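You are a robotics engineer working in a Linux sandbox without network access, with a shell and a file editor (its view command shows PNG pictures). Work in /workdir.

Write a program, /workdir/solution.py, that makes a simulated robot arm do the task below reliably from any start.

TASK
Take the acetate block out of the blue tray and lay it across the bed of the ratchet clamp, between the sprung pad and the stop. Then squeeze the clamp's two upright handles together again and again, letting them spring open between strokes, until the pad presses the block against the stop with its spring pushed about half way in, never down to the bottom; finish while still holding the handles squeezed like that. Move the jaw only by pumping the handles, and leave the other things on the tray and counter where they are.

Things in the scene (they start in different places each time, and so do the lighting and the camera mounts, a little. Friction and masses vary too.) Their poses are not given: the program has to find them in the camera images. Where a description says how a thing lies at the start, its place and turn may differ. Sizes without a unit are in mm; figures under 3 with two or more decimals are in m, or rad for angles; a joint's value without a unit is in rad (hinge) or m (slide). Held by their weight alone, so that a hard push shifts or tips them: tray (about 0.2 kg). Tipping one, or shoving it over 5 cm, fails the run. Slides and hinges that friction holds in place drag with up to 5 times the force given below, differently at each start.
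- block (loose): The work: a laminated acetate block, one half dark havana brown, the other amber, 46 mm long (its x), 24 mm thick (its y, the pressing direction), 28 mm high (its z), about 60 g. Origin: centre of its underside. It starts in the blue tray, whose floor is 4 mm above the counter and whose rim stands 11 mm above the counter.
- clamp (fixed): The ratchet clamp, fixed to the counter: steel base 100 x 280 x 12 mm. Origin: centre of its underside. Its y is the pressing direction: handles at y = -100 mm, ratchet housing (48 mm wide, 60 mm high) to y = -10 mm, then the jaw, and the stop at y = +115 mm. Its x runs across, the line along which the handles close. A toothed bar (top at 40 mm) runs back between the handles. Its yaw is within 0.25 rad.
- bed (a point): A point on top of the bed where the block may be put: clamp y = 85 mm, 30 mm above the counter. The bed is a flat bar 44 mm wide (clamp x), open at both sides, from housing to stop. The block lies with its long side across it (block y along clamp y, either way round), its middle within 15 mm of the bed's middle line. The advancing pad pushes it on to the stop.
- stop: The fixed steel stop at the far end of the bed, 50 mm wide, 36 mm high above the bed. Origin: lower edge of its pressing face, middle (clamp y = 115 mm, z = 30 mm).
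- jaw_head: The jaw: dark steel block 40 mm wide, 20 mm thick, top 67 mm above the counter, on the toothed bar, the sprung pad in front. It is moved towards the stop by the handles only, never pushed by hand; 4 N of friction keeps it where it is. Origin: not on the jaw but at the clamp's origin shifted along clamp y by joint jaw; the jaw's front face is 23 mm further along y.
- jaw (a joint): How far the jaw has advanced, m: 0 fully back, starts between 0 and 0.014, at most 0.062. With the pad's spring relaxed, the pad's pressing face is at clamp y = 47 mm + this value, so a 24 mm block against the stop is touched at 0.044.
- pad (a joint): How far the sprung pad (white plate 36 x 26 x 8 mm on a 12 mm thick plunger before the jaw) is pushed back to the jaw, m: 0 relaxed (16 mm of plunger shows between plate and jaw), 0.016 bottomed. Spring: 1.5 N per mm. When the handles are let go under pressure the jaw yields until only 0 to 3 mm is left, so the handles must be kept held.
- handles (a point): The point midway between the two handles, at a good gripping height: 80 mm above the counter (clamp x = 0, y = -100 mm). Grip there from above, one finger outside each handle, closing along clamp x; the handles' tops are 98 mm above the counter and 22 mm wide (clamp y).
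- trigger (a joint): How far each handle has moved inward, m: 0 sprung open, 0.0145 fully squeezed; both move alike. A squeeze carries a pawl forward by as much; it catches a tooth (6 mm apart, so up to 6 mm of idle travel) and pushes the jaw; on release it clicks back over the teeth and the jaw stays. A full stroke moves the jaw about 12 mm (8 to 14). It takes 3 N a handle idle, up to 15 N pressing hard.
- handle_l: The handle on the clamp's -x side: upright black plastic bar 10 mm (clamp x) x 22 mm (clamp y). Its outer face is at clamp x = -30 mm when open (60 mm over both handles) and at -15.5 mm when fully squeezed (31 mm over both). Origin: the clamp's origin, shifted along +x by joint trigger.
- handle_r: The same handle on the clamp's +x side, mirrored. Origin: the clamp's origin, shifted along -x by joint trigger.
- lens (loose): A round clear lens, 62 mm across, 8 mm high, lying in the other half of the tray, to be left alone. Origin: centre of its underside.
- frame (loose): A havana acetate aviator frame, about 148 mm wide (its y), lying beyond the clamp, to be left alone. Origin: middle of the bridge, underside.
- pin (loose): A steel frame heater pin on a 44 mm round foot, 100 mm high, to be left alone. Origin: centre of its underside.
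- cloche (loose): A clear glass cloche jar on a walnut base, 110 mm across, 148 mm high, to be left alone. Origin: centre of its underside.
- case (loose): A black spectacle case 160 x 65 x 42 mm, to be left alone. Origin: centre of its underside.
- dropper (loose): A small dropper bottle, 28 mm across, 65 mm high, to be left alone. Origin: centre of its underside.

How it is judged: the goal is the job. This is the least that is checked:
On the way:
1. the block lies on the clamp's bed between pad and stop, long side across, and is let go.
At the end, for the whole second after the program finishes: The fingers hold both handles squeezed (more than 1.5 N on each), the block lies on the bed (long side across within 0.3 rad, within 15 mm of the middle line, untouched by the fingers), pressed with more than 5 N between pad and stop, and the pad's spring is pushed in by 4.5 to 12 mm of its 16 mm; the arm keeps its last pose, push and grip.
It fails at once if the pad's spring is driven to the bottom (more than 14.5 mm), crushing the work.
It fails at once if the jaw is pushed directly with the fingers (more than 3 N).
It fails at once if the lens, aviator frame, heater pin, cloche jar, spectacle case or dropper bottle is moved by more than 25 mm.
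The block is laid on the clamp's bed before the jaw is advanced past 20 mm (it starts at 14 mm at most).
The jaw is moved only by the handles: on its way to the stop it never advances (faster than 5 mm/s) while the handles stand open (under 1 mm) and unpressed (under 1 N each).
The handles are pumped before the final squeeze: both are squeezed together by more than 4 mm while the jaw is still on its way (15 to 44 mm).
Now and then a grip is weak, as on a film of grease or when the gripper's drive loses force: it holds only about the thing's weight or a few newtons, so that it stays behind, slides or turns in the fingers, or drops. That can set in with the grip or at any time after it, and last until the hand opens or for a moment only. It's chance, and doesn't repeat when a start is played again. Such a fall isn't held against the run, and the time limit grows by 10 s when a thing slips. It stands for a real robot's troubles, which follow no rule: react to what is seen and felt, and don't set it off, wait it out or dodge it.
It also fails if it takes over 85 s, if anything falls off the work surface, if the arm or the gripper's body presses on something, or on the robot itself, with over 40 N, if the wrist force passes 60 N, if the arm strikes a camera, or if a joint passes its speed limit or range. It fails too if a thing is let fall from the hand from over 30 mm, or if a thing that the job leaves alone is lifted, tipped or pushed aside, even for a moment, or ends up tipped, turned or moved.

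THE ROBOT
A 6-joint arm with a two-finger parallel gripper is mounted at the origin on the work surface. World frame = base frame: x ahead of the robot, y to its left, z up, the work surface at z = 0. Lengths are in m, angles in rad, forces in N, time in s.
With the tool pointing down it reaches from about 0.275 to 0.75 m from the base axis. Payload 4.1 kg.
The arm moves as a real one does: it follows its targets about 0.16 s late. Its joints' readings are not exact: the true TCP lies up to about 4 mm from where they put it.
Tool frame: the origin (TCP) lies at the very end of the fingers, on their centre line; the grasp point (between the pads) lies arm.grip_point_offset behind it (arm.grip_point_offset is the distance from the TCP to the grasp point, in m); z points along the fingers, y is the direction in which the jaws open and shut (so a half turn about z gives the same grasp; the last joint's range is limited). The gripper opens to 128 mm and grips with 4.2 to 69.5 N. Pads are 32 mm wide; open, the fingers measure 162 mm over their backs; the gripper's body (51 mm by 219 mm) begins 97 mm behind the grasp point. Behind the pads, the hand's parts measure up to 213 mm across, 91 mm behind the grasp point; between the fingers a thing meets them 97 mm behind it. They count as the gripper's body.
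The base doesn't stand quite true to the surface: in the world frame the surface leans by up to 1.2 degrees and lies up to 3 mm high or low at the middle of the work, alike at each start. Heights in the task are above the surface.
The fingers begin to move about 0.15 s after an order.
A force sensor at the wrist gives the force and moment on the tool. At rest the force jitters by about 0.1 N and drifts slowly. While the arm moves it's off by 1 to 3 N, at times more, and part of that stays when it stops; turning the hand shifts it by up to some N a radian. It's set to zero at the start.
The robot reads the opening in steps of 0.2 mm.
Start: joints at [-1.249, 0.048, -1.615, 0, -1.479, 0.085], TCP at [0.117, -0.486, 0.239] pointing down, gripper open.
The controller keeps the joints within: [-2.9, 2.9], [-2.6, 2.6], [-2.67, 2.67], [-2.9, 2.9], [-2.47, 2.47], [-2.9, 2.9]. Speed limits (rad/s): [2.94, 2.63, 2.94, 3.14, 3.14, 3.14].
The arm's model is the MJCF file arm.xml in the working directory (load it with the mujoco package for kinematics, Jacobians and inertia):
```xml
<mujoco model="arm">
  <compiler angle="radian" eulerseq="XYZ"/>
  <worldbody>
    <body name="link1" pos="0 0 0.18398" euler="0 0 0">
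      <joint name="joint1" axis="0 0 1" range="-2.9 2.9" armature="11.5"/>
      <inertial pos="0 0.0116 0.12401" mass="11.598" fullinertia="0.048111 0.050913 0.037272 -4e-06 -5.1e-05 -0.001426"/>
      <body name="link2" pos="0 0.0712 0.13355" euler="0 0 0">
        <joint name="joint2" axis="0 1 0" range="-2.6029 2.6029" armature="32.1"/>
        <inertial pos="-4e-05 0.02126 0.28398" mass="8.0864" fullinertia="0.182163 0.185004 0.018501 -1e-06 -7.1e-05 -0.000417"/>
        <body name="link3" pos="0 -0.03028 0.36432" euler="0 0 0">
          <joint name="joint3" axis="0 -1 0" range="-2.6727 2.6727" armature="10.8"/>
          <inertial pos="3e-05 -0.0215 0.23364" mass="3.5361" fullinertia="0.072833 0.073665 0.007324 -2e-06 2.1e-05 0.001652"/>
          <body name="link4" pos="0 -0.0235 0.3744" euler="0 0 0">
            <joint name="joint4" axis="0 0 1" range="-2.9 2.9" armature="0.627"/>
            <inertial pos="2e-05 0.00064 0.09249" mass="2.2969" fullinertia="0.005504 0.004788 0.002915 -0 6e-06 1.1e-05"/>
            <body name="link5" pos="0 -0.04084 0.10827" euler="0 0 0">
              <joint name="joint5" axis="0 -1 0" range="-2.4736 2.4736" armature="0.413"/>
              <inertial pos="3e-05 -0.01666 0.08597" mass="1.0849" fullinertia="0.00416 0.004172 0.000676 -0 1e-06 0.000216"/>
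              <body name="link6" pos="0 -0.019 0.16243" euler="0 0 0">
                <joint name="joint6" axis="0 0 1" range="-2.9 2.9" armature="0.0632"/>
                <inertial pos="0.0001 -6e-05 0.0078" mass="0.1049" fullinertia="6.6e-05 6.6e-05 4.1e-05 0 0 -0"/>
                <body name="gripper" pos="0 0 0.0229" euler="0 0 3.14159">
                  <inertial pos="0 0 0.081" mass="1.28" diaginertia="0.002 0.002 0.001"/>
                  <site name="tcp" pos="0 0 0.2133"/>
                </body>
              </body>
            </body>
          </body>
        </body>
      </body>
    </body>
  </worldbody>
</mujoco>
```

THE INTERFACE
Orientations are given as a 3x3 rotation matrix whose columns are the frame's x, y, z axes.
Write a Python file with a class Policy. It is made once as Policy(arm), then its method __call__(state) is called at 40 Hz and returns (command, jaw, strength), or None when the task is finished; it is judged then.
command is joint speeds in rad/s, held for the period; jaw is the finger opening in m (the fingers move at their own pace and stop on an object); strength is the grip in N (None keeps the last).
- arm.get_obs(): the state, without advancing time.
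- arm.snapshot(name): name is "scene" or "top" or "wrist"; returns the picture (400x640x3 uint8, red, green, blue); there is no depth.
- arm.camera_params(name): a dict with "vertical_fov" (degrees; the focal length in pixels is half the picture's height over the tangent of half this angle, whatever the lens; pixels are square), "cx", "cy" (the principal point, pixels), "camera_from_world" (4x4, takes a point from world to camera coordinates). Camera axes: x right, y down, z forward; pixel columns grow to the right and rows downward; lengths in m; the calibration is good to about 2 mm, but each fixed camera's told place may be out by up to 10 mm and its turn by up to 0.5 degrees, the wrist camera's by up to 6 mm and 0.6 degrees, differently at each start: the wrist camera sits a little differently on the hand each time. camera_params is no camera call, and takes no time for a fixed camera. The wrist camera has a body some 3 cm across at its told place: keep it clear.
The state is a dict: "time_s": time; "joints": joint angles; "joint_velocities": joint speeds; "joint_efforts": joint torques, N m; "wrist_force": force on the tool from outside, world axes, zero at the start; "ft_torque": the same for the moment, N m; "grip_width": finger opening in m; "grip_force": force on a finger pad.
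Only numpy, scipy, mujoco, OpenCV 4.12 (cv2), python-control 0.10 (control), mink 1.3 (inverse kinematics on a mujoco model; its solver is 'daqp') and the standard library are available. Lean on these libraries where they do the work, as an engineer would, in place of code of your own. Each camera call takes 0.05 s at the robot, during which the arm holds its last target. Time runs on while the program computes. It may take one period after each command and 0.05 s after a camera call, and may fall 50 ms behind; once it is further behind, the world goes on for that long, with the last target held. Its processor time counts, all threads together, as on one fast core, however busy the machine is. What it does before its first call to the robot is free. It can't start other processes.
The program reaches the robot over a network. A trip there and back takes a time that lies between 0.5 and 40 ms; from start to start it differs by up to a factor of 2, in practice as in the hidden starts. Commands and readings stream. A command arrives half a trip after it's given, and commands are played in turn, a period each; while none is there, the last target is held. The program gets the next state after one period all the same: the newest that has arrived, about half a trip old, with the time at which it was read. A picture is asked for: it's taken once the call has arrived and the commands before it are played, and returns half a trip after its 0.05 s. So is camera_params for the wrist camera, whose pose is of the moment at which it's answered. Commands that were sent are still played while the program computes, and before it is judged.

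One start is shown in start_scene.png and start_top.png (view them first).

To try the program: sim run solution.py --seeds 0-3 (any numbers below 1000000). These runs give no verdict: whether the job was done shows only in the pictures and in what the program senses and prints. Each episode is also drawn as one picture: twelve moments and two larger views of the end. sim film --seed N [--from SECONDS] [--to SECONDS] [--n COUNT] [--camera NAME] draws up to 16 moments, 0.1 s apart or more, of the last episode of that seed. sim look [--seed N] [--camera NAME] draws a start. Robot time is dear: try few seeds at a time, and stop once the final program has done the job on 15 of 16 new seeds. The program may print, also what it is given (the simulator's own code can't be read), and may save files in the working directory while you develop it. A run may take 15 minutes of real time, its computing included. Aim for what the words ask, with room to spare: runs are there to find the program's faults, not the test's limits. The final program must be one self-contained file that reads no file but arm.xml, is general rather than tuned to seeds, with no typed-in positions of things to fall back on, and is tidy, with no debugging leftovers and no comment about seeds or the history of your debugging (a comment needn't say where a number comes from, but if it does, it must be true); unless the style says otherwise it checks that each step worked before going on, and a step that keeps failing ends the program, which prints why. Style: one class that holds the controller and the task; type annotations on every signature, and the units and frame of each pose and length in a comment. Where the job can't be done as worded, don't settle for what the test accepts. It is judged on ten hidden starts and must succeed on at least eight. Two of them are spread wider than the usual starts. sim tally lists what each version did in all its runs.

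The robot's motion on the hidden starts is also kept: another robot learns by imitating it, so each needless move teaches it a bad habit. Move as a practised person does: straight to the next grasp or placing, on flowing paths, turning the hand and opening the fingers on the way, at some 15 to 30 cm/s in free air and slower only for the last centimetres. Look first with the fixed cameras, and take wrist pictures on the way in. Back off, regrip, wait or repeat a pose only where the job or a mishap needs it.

View /workdir/start_scene.png

View /workdir/start_top.png

```bash
cd /workdir; ls -la; sim --help; sim run --help; sim look --help; sim film --help; nproc; python -V
```

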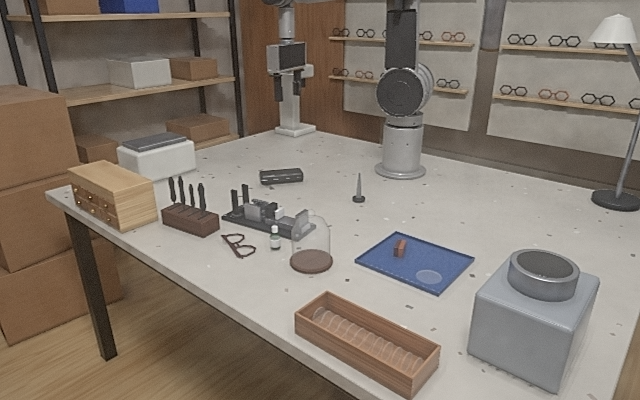

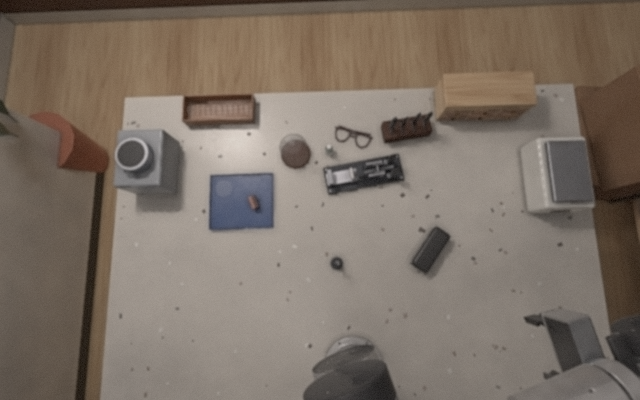

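```text
total 688
drwxr-xr-x  3 agent agent   4096 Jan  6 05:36 .
drwxr-xr-x 23 root  root    4096 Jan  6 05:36 ..
-rw-r--r--  1 agent agent   2093 Jan  1  1970 arm.xml
drwxr-xr-x  2 agent agent   4096 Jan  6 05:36 pics
-rw-r--r--  1 agent agent 376172 Jan  1  1970 start_scene.png
-rw-r--r--  1 agent agent 310560 Jan  1  1970 start_top.png
usage: sim [-h] {run,look,film,tally} ...

positional arguments:
  {run,look,film,tally}

options:
  -h, --help            show this help message and exit
usage: sim run [-h] [--seeds SEEDS] [--film] program

positional arguments:
  program

options:
  -h, --help     show this help message and exit
  --seeds SEEDS
  --film
usage: sim look [-h] [--seed SEED] [--camera CAMERA]

options:
  -h, --help       show this help message and exit
  --seed SEED
  --camera CAMERA
usage: sim film [-h] [--seed SEED] [--from START] [--to STOP] [--n N]
                [--camera CAMERA]

options:
  -h, --help       show this help message and exit
  --seed SEED
  --from START
  --to STOP
  --n N
  --camera CAMERA
4
Python 3.13.15
```

```bash
cd /workdir; for s in 0 1 2 3 4 5; do for c in top scene; do sim look --seed $s --camera $c; done; done; sim look --seed 0 --camera wrist; ls pics; sim tally
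```

```text
picture: /workdir/pics/look_1.png
picture: /workdir/pics/look_2.png
picture: /workdir/pics/look_3.png
picture: /workdir/pics/look_4.png
picture: /workdir/pics/look_5.png
picture: /workdir/pics/look_6.png
picture: /workdir/pics/look_7.png
picture: /workdir/pics/look_8.png
picture: /workdir/pics/look_9.png
picture: /workdir/pics/look_10.png
picture: /workdir/pics/look_11.png
picture: /workdir/pics/look_12.png
picture: /workdir/pics/look_13.png
look_1.png
look_10.png
look_11.png
look_12.png
look_13.png
look_2.png
look_3.png
look_4.png
look_5.png
look_6.png
look_7.png
look_8.png
look_9.png
no runs yet
```

```bash
cd /workdir; python -c "
import cv2,numpy as np
im=[cv2.imread(f'pics/look_{i}.png') for i in range(1,14)]
print([i.shape for i in im])
cv2.imwrite('m1.png',np.vstack([np.hstack(im[2*i:2*i+2]) for i in range(3)]))
cv2.imwrite('m2.png',np.vstack([np.hstack(im[2*i:2*i+2]) for i in range(3,6)]))
"
```

View /workdir/m1.png

View /workdir/m2.png

View /workdir/pics/look_13.png

```text
[(400, 640, 3), (400, 640, 3), (400, 640, 3), (400, 640, 3), (400, 640, 3), (400, 640, 3), (400, 640, 3), (400, 640, 3), (400, 640, 3), (400, 640, 3), (400, 640, 3), (400, 640, 3), (400, 640, 3)]
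```

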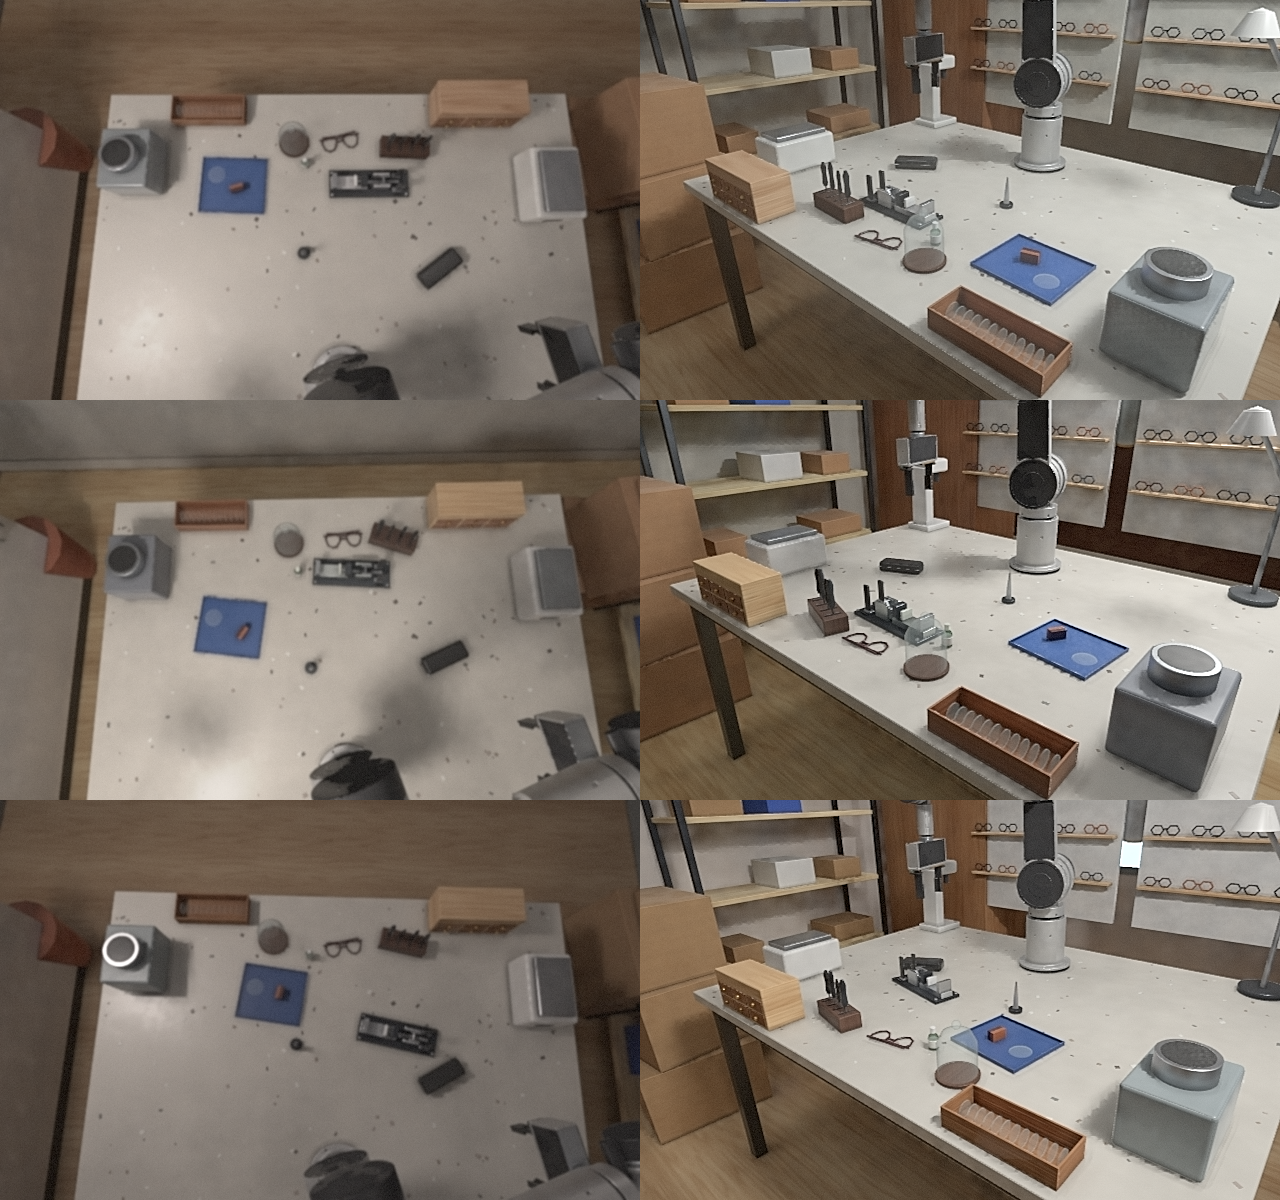

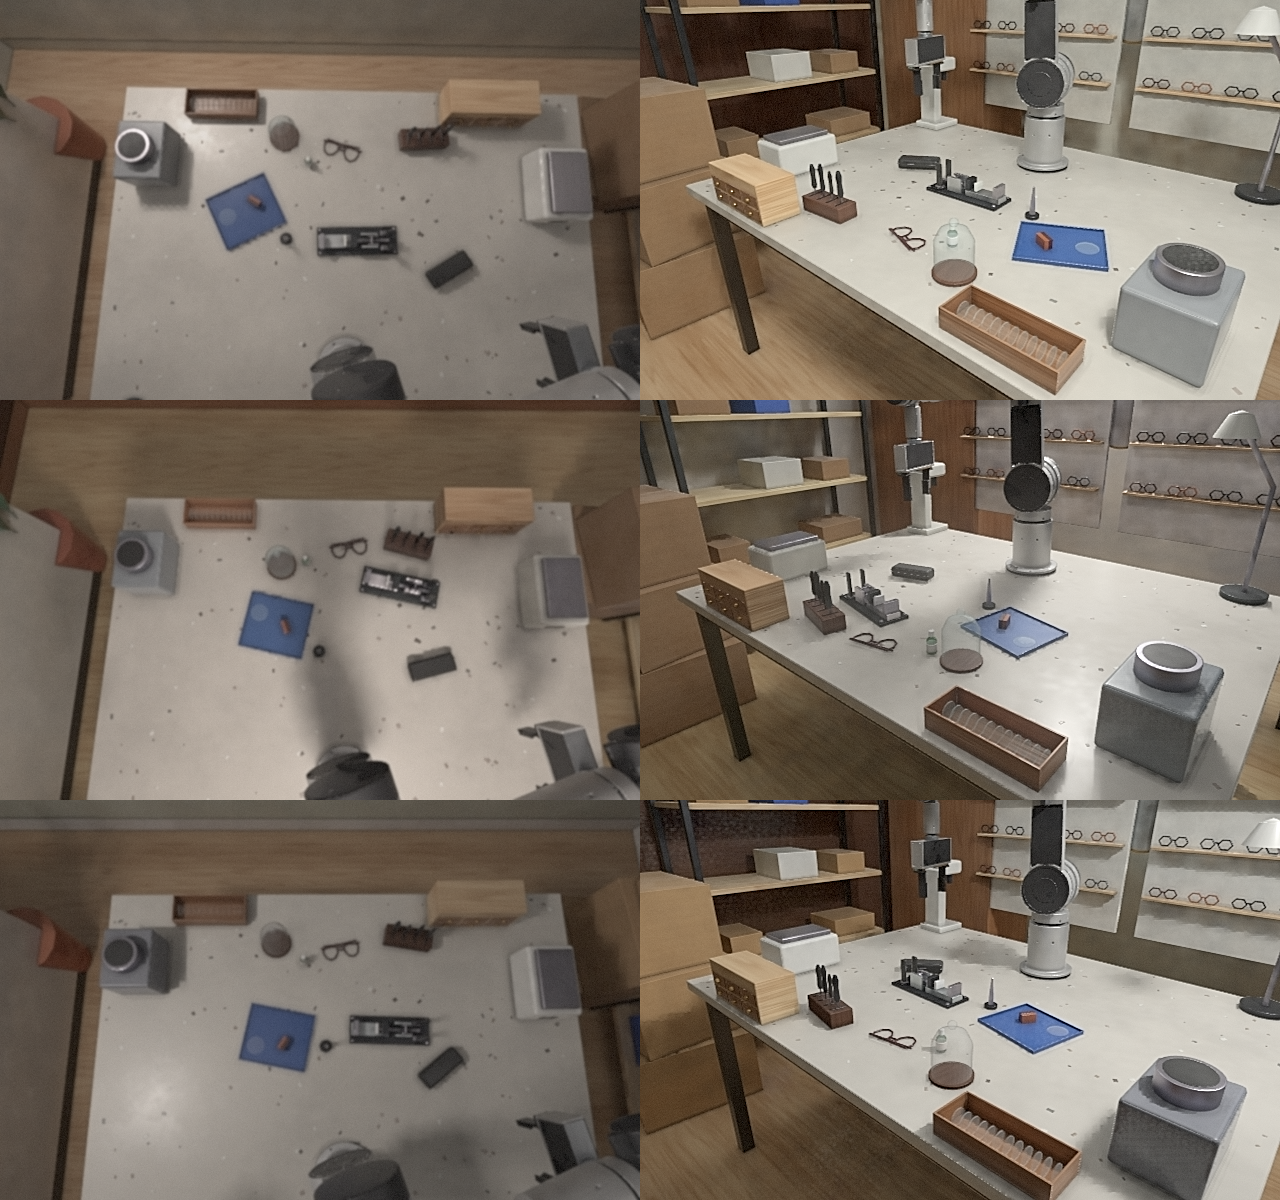

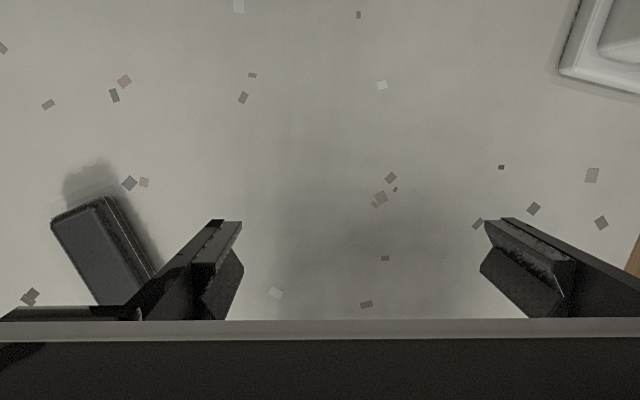

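```bash
cd /workdir; mkdir -p dev data; cat > dev/probe0.py <<'E'
import numpy as np, mujoco, pickle, time
np.set_printoptions(precision=4,suppress=True)
class Policy:
    def __init__(s,arm):
        s.arm=arm; print(arm.grip_point_offset, [a for a in dir(arm) if a[0]!='_'])
        st=arm.get_obs(); print(st)
        m=mujoco.MjModel.from_xml_path('arm.xml'); d=mujoco.MjData(m); d.qpos[:]=st['joints']; mujoco.mj_forward(m,d)
        T=np.eye(4); T[:3,:3]=d.site_xmat[0].reshape(3,3); T[:3,3]=d.site_xpos[0]; print(T)
        D={}
        for n in ['scene','top','wrist']:
            p=arm.camera_params(n); print(n,p); W=np.linalg.inv(p['camera_from_world']); print(W)
            D[n]=(arm.snapshot(n),p)
        print(np.linalg.inv(T)@W)
        pickle.dump(D,open(f'data/p0_{time.time():.0f}.pkl','wb'))
    def __call__(s,st):
        print(st); return None
E
sim run dev/probe0.py --seeds 0-0; ls data pics
```

```text
seed 0: ran (1.5 s)
  peaks (forces smoothed over 0.04 s; joint_speed as a share of its limit): {'wrist_N': 0.03, 'joint_speed': 0.0}
  printed:
    0.0115 ['IKError', 'camera_params', 'get_obs', 'grip_point_offset', 'snapshot']
    {'time_s': 0.0, 'joints': array([-1.2491,  0.0486, -1.6145,  0.0001, -1.4789,  0.0849]), 'joint_velocities': array([ 0.001 , -0.0004, -0.0015, -0.0009, -0.0016, -0.0003]), 'joint_efforts': array([ -0.2748, -33.4407,  32.0176,  -1.4495,  -0.0343,   0.0067]), 'wrist_force': array([0., 0., 0.]), 'ft_torque': array([-0.    , -0.0007,  0.0004]), 'grip_force': 0.0, 'grip_width': 0.128384}
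    [[ 0.2346 -0.9721 -0.0001  0.1173]
     [-0.9721 -0.2346  0.0004 -0.486 ]
     [-0.0004 -0.     -1.      0.2383]
     [ 0.      0.      0.      1.    ]]
    scene {'vertical_fov': 47.88123945878621, 'cx': 317.9046868783614, 'cy': 201.2926527321442, 'camera_from_world': array([[-0.6553,  0.7554, -0.0065,  0.3075],
           [ 0.325 ,  0.2742, -0.9051, -0.1456],
           [-0.6819, -0.5952, -0.4251,  1.7494],
           [ 0.    ,  0.    ,  0.    ,  1.    ]])}
    [[-0.6553  0.325  -0.6819  1.4418]
     [ 0.7554  0.2742 -0.5952  0.8489]
     [-0.0065 -0.9051 -0.4251  0.6139]
     [ 0.      0.      0.      1.    ]]
    top {'vertical_fov': 58.74351886207677, 'cx': 321.66545917966164, 'cy': 197.1888631603619, 'camera_from_world': array([[-0.0102, -0.9999,  0.0108,  0.0711],
           [-0.9801,  0.0079, -0.1981,  0.5854],
           [ 0.198 , -0.0126, -0.9801,  1.1389],
           [ 0.    ,  0.    ,  0.    ,  1.    ]])}
    [[-0.0102 -0.9801  0.198   0.349 ]
     [-0.9999  0.0079 -0.0126  0.0808]
     [ 0.0108 -0.1981 -0.9801  1.2314]
     [ 0.      0.      0.      1.    ]]
    wrist {'vertical_fov': 56.044861203831566, 'cx': 312.5390624621663, 'cy': 195.6429270560572, 'camera_from_world': array([[-0.9721, -0.2345, -0.0009,  0.0259],
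           [-0.2291,  0.949 ,  0.2166,  0.4587],
           [-0.0499,  0.2108, -0.9763,  0.5431],
           [ 0.    ,  0.    ,  0.    ,  1.    ]])}
    [[-0.9721 -0.2291 -0.0499  0.1574]
     [-0.2345  0.949   0.2108 -0.5437]
     [-0.0009  0.2166 -0.9763  0.4308]
     [ 0.      0.      0.      1.    ]]
    [[-0.0001 -0.9763 -0.2162  0.0655]
     [ 1.      0.0001 -0.0009 -0.0254]
     [ 0.0009 -0.2162  0.9763 -0.1926]
     [ 0.      0.      0.      1.    ]]
    {'time_s': 0.2, 'joints': array([-1.2491,  0.0486, -1.6145,  0.0001, -1.4789,  0.0849]), 'joint_velocities': array([-0.0002, -0.0006, -0.0004, -0.0011,  0.0005,  0.0007]), 'joint_efforts': array([ -0.2681, -33.4641,  32.0431,  -1.4389,  -0.0037,   0.0192]), 'wrist_force': array([-0.1381, -0.0391, -0.1248]), 'ft_torque': array([ 0.0033, -0.0044,  0.0025]), 'grip_force': 0.0, 'grip_width': 0.128384}
1 run
data:
p0_1799213849.pkl

pics:
look_1.png
look_10.png
look_11.png
look_12.png
look_13.png
look_2.png
look_3.png
look_4.png
look_5.png
look_6.png
look_7.png
look_8.png
look_9.png
```

```bash
cd /workdir; mkdir -p looks; for s in $(seq 0 35); do f=$(sim look --seed $s --camera top | awk '{print $2}'); cp $f looks/top_$s.png; done; python -c "
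import cv2,numpy as np
im=[cv2.imread(f'looks/top_{i}.png')[90:320,160:480] for i in range(36)]
cv2.imwrite('m1.png',np.vstack([np.hstack(im[5*i:5*i+5]) for i in range(1,7)]))
"
```

View /workdir/m1.png

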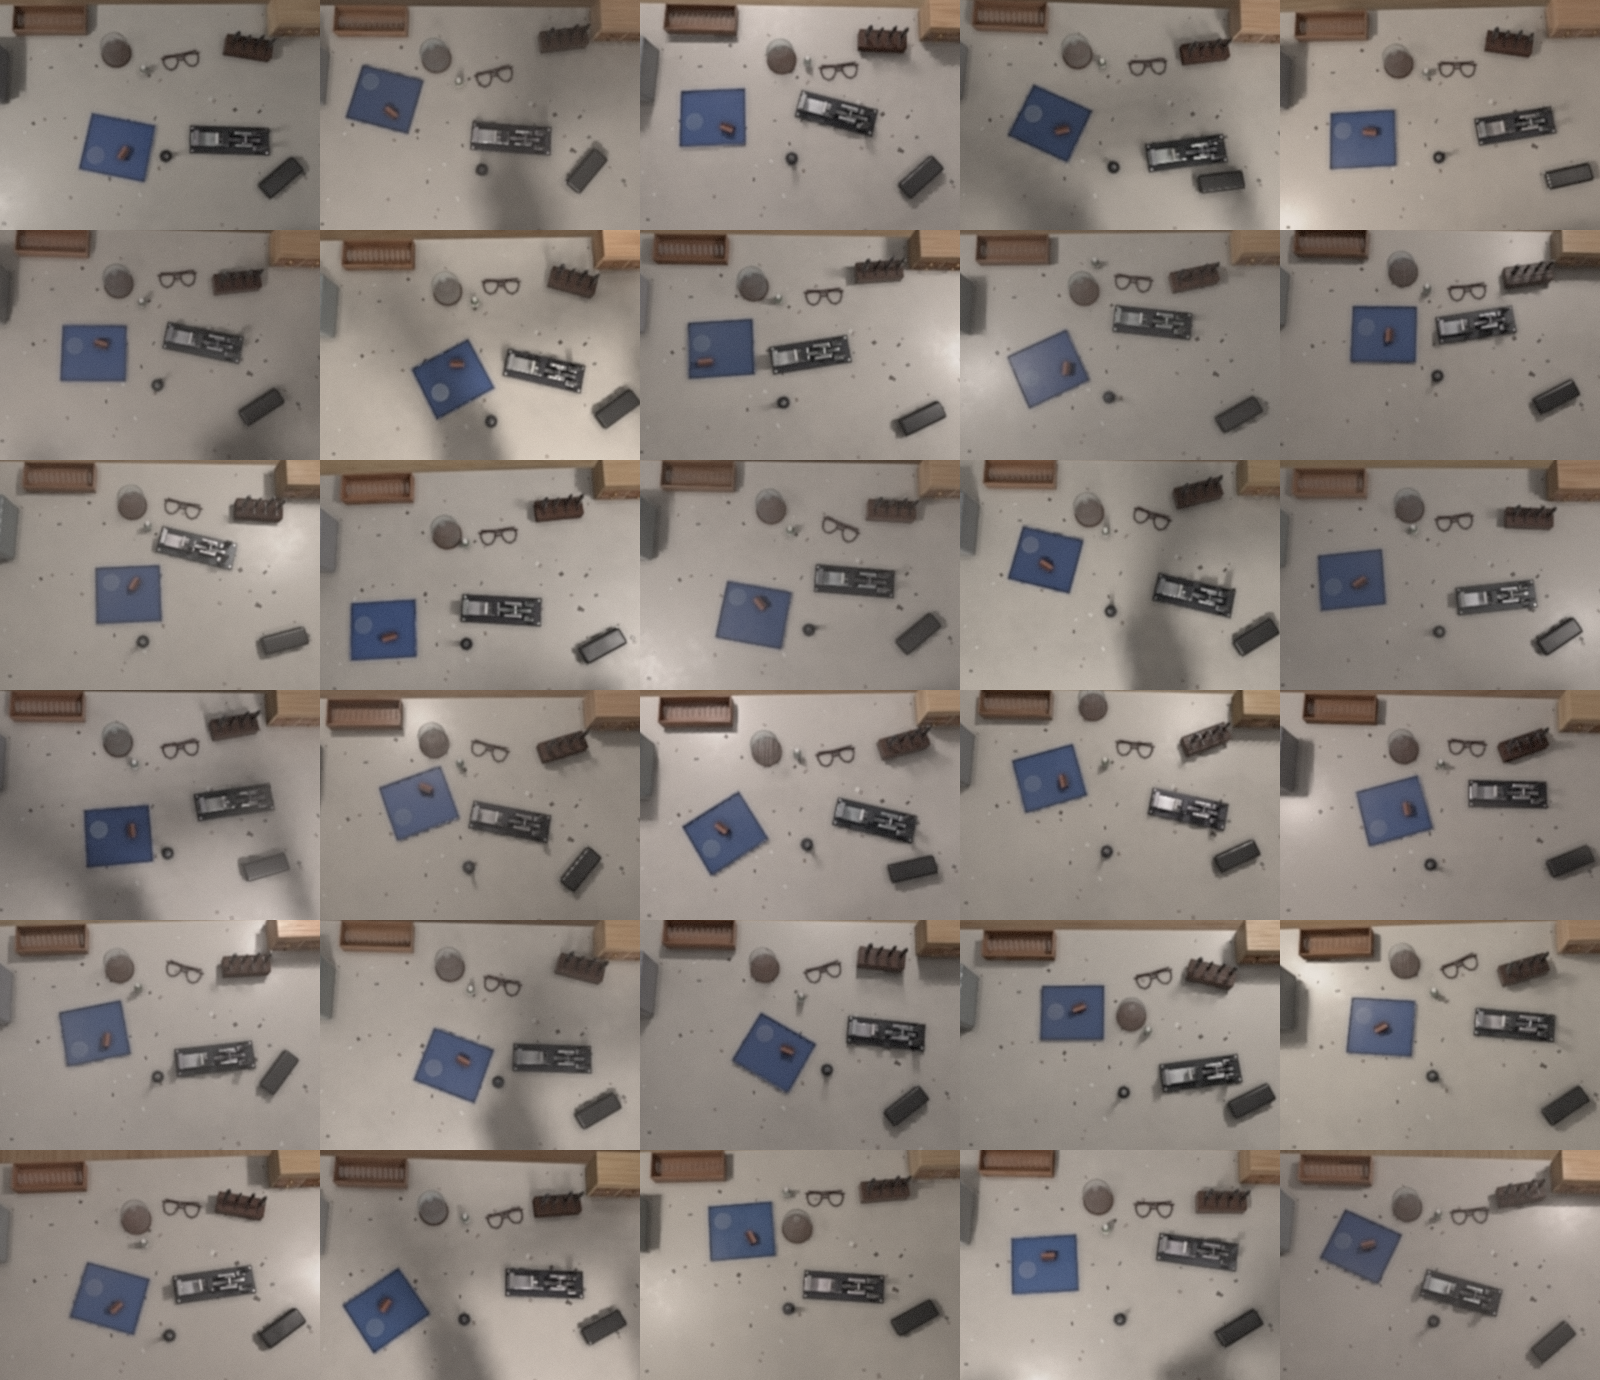

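```bash
cd /workdir; cat > dev/coarse.py <<'E'
import numpy as np, cv2
def project(cam,P):
    T=cam['camera_from_world']; f=200/np.tan(np.radians(cam['vertical_fov'])/2)
    c=P@T[:3,:3].T+T[:3,3]
    return c[...,:2]/c[...,2:]*f+[cam['cx'],cam['cy']]
X0,Y0,RES=0.2,-0.5,0.003
def plan(img,cam,z):
    x,y=np.meshgrid(X0+RES*np.arange(220),Y0+RES*np.arange(370),indexing='ij')
    uv=project(cam,np.stack([x,y,np.full_like(x,z)],-1)).astype(np.float32)
    return cv2.remap(img,uv[...,0],uv[...,1],cv2.INTER_LINEAR,borderMode=cv2.BORDER_REPLICATE).astype(np.float32)
def block(img,cam):
    p=plan(img,cam,0.025); r,g,b=p[...,0],p[...,1],p[...,2]
    blue=(b-r)/(b+r+1)
    n,lab,st,_=cv2.connectedComponentsWithStats((blue>0.1).astype(np.uint8))
    k=1+np.argmax(st[1:,4]); hull=cv2.convexHull(cv2.findNonZero((lab==k).astype(np.uint8)))
    m=cv2.erode(cv2.fillConvexPoly(np.zeros(r.shape,np.uint8),hull,1),np.ones((3,3)))
    n,lab,st,_=cv2.connectedComponentsWithStats(((blue<-0.03)&(m>0)).astype(np.uint8))
    k=1+np.argmax(st[1:,4]); ij=np.argwhere(lab==k); w=-blue[lab==k]
    c=np.average(ij,0,w); ev,V=np.linalg.eigh(np.cov(ij.T,aweights=w))
    return np.array([X0,Y0])+RES*c,np.arctan2(V[1,1],V[0,1]),len(ij)
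def clamp(img,cam):
    p=plan(img,cam,0.012); g=np.log(p.mean(2)+10)
    u,v=np.meshgrid(RES*np.arange(-60,61),RES*np.arange(-60,61),indexing='ij')
    best=(-9,)
    for a in np.arange(-0.5,0.51,0.04):
        x=np.cos(a)*u+np.sin(a)*v; y=-np.sin(a)*u+np.cos(a)*v
        d=np.maximum(abs(x)-0.05,abs(y)-0.14)
        i=(d<0)&(d>-0.015); o=(d>0)&(d<0.015)
        K=(o/o.sum()-i/i.sum()).astype(np.float32)
        s=cv2.filter2D(g,-1,K); _,mx,_,loc=cv2.minMaxLoc(s)
        if mx>best[0]: best=(mx,np.array([X0+RES*loc[1],Y0+RES*loc[0]]),a)
    return best[1],best[2],best[0]
if __name__=='__main__':
    import pickle,glob,time
    cam=pickle.load(open(glob.glob('data/p0*')[0],'rb'))['top'][1]; out=[]
    for s in range(36):
        img=cv2.imread(f'looks/top_{s}.png')[...,::-1].copy(); t=time.time()
        b=block(img,cam); c=clamp(img,cam); print(s,b[0].round(3),round(b[1],2),b[2],c[0].round(3),round(c[1],2),round(c[2],2),round(time.time()-t,3))
        for (p,a,_),h,z in((b,(.023,.012),.03),(c,(.05,.14),.012)):
            R=np.array([[np.cos(a),-np.sin(a)],[np.sin(a),np.cos(a)]])
            q=np.array([[1,1],[1,-1],[-1,-1],[-1,1]])*h@R.T+p
            cv2.polylines(img,[project(cam,np.c_[q,[z]*4]).round().astype(np.int32)],True,(0,255,0))
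        out.append(img[110:290,170:460,::-1])
    cv2.imwrite('m1.png',np.vstack([np.hstack(out[6*i:6*i+6]) for i in range(6)]))
E
python dev/coarse.py
```

View /workdir/m1.png

```text
0 [0.632 0.361] 1.83 101 [ 0.644 -0.101] 0.02 0.58 0.129
1 [0.475 0.335] 2.55 104 [ 0.686 -0.038] -0.06 0.52 0.114
2 [0.612 0.213] 2.93 117 [ 0.464 -0.191] -0.22 0.64 0.117
3 [0.584 0.299] 0.99 94 [ 0.443 -0.053] 0.02 0.62 0.115
4 [0.494 0.191] -2.83 92 [ 0.632 -0.209] -0.22 0.55 0.12
5 [0.438 0.197] 2.58 88 [ 0.479 -0.164] -0.02 0.64 0.121
6 [0.579 0.379] 0.88 137 [ 0.488 -0.032] -0.1 0.45 0.127
7 [0.523 0.323] 1.15 104 [ 0.575 -0.053] -0.26 0.6 0.135
8 [0.516 0.271] 1.79 118 [ 0.437 -0.149] 0.1 0.57 0.112
9 [0.51  0.312] 1.5 116 [ 0.53  -0.188] 0.14 0.61 0.11
10 [0.574 0.275] 1.35 103 [ 0.578 -0.077] -0.22 0.47 0.11
11 [0.502 0.153] 1.52 107 [ 0.479 -0.143] -0.22 0.62 0.11
12 [0.51  0.397] 1.67 113 [0.536 0.04 ] 0.14 0.59 0.116
13 [0.488 0.256] 3.07 107 [ 0.65  -0.041] -0.1 0.46 0.131
14 [0.602 0.25 ] 3.03 115 [ 0.638 -0.053] 0.14 0.49 0.129
15 [0.536 0.161] 2.59 111 [ 0.668 -0.05 ] -0.26 0.35 0.133
16 [0.36  0.376] 1.8 96 [0.446 0.004] -0.06 0.62 0.132
17 [0.47  0.209] -2.45 110 [ 0.545 -0.116] -0.1 0.55 0.131
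18 [0.604 0.328] 0.99 121 [ 0.497 -0.182] -0.22 0.61 0.138
19 [0.544 0.348] 2.13 109 [ 0.488 -0.116] 0.1 0.44 0.129
20 [0.48  0.169] -3.09 93 [ 0.578 -0.185] 0.14 0.46 0.132
21 [0.629 0.261] 1.11 109 [ 0.509 -0.029] -0.18 0.51 0.135
22 [0.488 0.339] 0.88 115 [ 0.515 -0.185] -0.26 0.6 0.117
23 [0.652 0.271] -2.94 109 [ 0.551 -0.164] -0.22 0.48 0.139
24 [0.554 0.186] -2.92 104 [ 0.605 -0.164] -0.02 0.62 0.132
25 [0.551 0.256] 3.03 111 [ 0.482 -0.113] 0.1 0.47 0.115
26 [0.479 0.13 ] 1.03 104 [ 0.485 -0.173] -0.02 0.5 0.115
27 [0.514 0.117] 1.18 107 [ 0.572 -0.227] -0.1 0.61 0.113
28 [0.663 0.215] 1.97 114 [ 0.434 -0.2  ] 0.14 0.64 0.11
29 [0.594 0.276] 2.02 129 [ 0.602 -0.191] -0.1 0.59 0.115
30 [0.423 0.222] 2.32 105 [ 0.5  -0.11] 0.14 0.5 0.128
31 [0.432 0.393] 2.56 121 [ 0.503 -0.146] -0.06 0.6 0.128
32 [0.666 0.242] -2.6 112 [ 0.491 -0.077] -0.06 0.59 0.124
33 [0.601 0.319] 1.68 107 [ 0.614 -0.2  ] -0.14 0.52 0.136
34 [0.641 0.323] 1.8 117 [0.47  0.004] -0.26 0.43 0.117
35 [0.499 0.147] 0.84 115 [ 0.5   -0.185] 0.22 0.46 0.129
```

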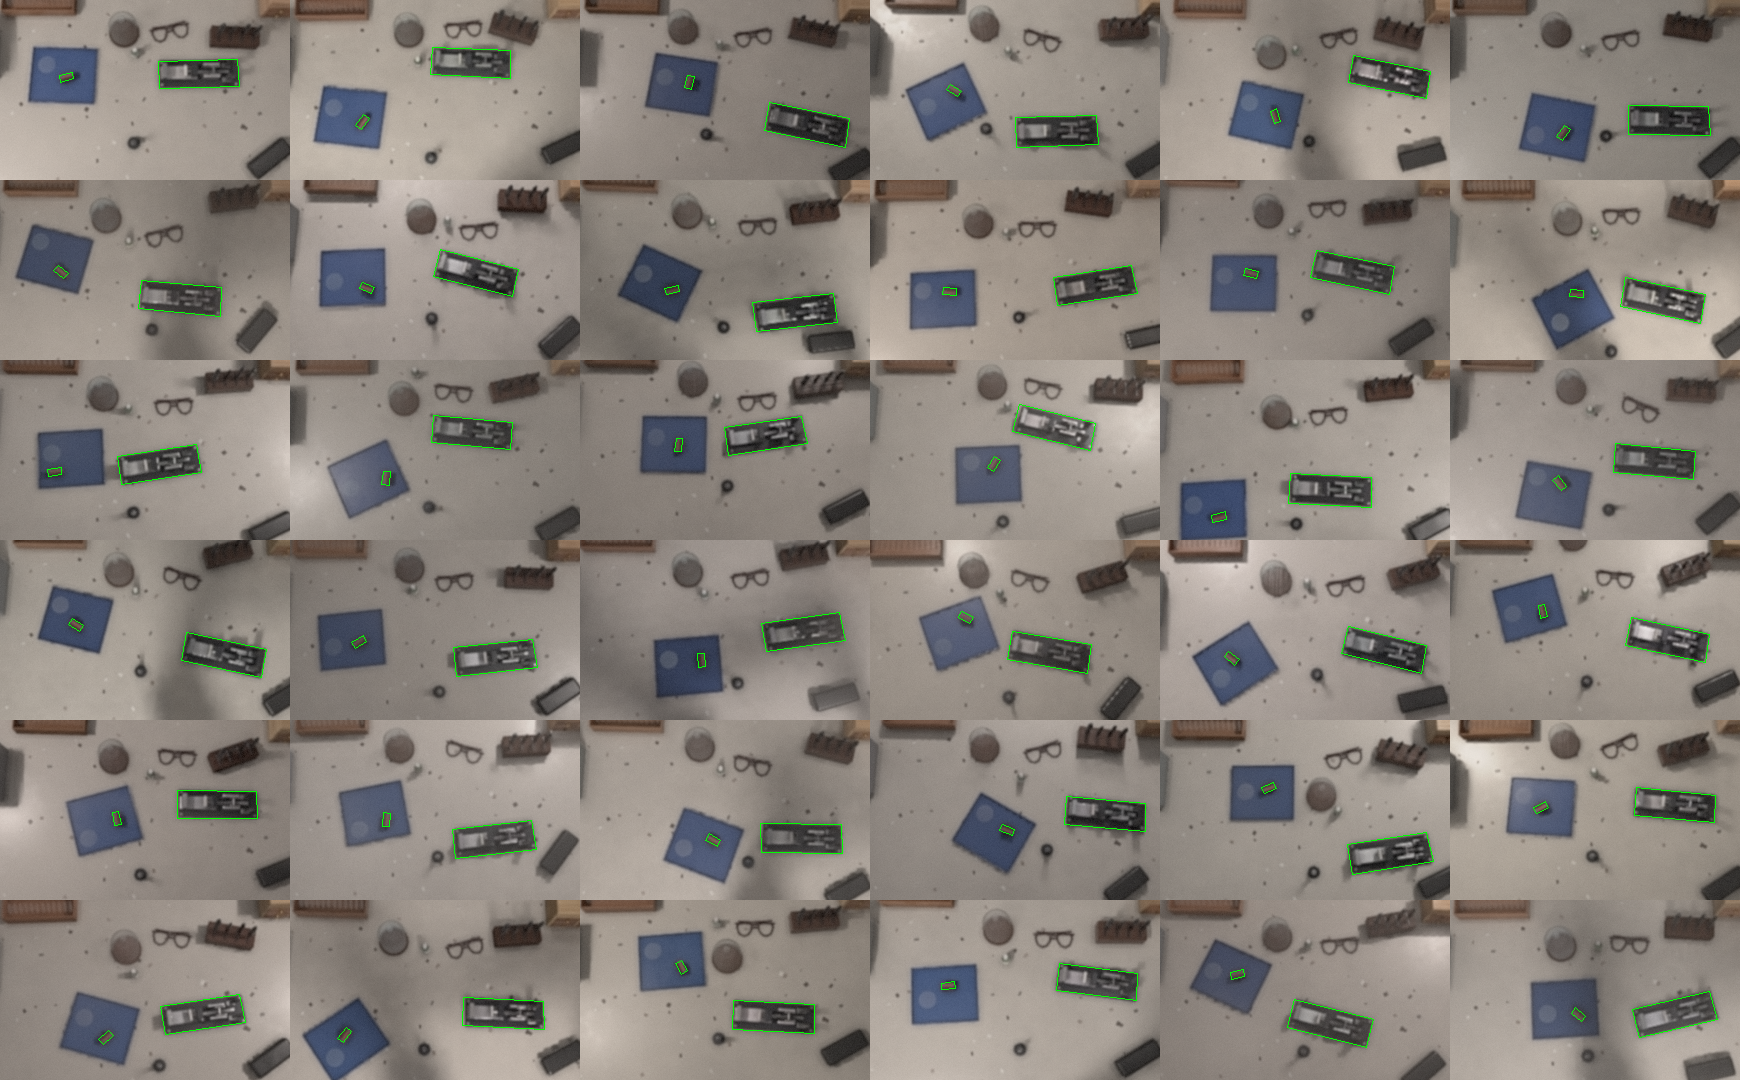

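```bash
cd /workdir; cat > dev/base.py <<'E'

import mujoco, mink, pickle, time
np.set_printoptions(precision=4,suppress=True,linewidth=160)
DT=0.025
def Rz(a):
    c,s=np.cos(a),np.sin(a)   # a: direction of tool y
    return np.array([[s,c,0],[-c,s,0],[0,0,-1.]])@np.diag([1,1,1.])
class Base:
    def __init__(s,arm):
        s.arm=arm; s.m=mujoco.MjModel.from_xml_path('arm.xml'); s.cfg=mink.Configuration(s.m); s.d=mujoco.MjData(s.m)
        s.task=mink.FrameTask('tcp','site',1,1)
        s.st=arm.get_obs(); s.cfg.update(s.st['joints']); T=s.fk(s.st['joints'])
        s.p=np.r_[T[:3,3],np.arctan2(T[1,1],T[0,1])]; s.jaw=0.128; s.F=30.; s.log=[]; s.pics=[]; s.g=s.run(); s.tag=''
    def fk(s,q):
        s.d.qpos[:]=q; mujoco.mj_kinematics(s.m,s.d); T=np.eye(4); T[:3,:3]=s.d.site_xmat[0].reshape(3,3); T[:3,3]=s.d.site_xpos[0]; return T
    def __call__(s,st):
        s.st=st
        try: next(s.g)
        except StopIteration:
            pickle.dump((s.log,s.pics),open(f'data/{s.name}.pkl','wb')); return None
        a=s.p[3]; c,n=np.cos(a),np.sin(a); R=np.array([[-n,c,0],[c,n,0],[0,0,-1.]])
        s.task.set_target(mink.SE3.from_rotation_and_translation(mink.SO3.from_matrix(R),s.p[:3]))
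        v=mink.solve_ik(s.cfg,[s.task],DT,'daqp',1e-6); v=v/max(1,abs(v).max()/2.2); s.cfg.integrate_inplace(v,DT)
        s.log.append(dict(st,q=s.cfg.q.copy(),p=s.p.copy(),jaw=s.jaw,F=s.F,tag=s.tag))
        return v,s.jaw,s.F
    def move(s,p,v=0.2,snap=()):
        p0=s.p.copy(); p=np.array(p,float); n=int(max(np.linalg.norm(p[:3]-p0[:3])/v,abs(p[3]-p0[3])/0.8,0.5)/DT)
        for i in range(1,n+1):
            u=i/n; s.p=p0+(p-p0)*u**3*(10-15*u+6*u*u)
            if any(int(k*n)==i for k in snap): s.snap('mv')
            yield
    def wait(s,t):
        for i in range(int(t/DT)): yield
    def snap(s,tag,name='wrist'):
        t0=s.arm.get_obs()['time_s']; img=s.arm.snapshot(name); o1=s.arm.get_obs(); cam=s.arm.camera_params(name); o2=s.arm.get_obs()
        s.pics.append(dict(tag=tag,img=img,cam=cam,st=s.st,o1=o1,o2=o2,i=len(s.log),name=name))
        print(tag,s.st['time_s'],t0,o1['time_s'],o2['time_s'])
E
cat > dev/p1.py <<'E'
class Policy(Base):
    name='p1'
    def run(s):
        s.snap('start'); s.snap('top','top'); P=s.pics[-1]; b,ba,_=block(P['img'],P['cam']); c,ca,_=clamp(P['img'],P['cam'])
        print(b,ba,c,ca,s.p)
        near=lambda a,r:r+(a-r+np.pi/2)%np.pi-np.pi/2
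        ca=near(ca,s.p[3]); ba=near(ba,ca+0.3); e=np.array([-np.sin(ca),np.cos(ca)]); e*=np.sign(e[1])
        s.jaw=0.075
        yield from s.move([*(c+0.0*e),0.2,ca],snap=(0.6,0.75)); yield from s.wait(.5); s.snap('clamp')
        yield from s.move([*b,0.2,ba],snap=(0.2,0.5,0.8)); yield from s.wait(.5); s.snap('block')
        yield from s.move([*b,0.08,ba],snap=(0.5,)); yield from s.wait(.5); s.snap('block2')
        s.jaw=0.046
        yield from s.move([*b,0.2,ba]);
        yield from s.move([*(c+0.085*e),0.2,ca]); yield from s.wait(.5); s.snap('bed')
        s.jaw=0.075
        yield from s.move([*(c+0.085*e),0.11,ca]); yield from s.wait(.5); s.snap('bed2')
        yield from s.move([*(c-0.1*e),0.135,ca],snap=(0.6,)); yield from s.wait(.5); s.snap('handles')
E
(sed '/^if __name__/,$d' dev/coarse.py; cat dev/base.py dev/p1.py) > dev/probe1.py; sim run dev/probe1.py --seeds 0-0
python -c "
import pickle,cv2,numpy as np
L,P=pickle.load(open('data/p1.pkl','rb'))
im=[p['img'][...,::-1] for p in P if p['name']=='wrist']; print(len(im))
im+= [im[0]*0]*(15-len(im))
cv2.imwrite('m1.png',np.vstack([np.hstack(im[3*i:3*i+3]) for i in range(5)]))"
```

View /workdir/m1.png

```text
seed 0: ran (15.89 s, 0.08 s of it while the program computed)
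  peaks (forces smoothed over 0.04 s; joint_speed as a share of its limit): {'wrist_N': 2.85, 'joint_speed': 0.33}
  printed:
    start 0.0 0.0 0.0583 0.075
    top 0.0 0.075 0.1333 0.1333
    [0.6318 0.361 ] 1.82993224674725 [ 0.644 -0.101] 0.019999999999999796 [ 0.1173 -0.486   0.2383 -2.9048]
    mv 2.1417 2.1417 2.2083 2.2167
    mv 2.6917 2.6917 2.7583 2.7667
    clamp 4.1167 4.1167 4.1833 4.1917
    mv 4.6167 4.6167 4.6833 4.6917
    mv 5.3917 5.3917 5.45 5.4667
    mv 6.1417 6.1417 6.2 6.2167
    block 7.2167 7.2167 7.275 7.2917
    mv 7.5417 7.5417 7.6083 7.625
    block2 8.45 8.45 8.5167 8.5333
    bed 11.8583 11.8583 11.925 11.9417
    bed2 12.9417 12.9417 13.0083 13.0167
    mv 13.5417 13.5417 13.6083 13.6167
    handles 14.5167 14.5167 14.5833 14.5917
seed 0 drawn, picture: /workdir/pics/film_2_0.png
1 run
14
```

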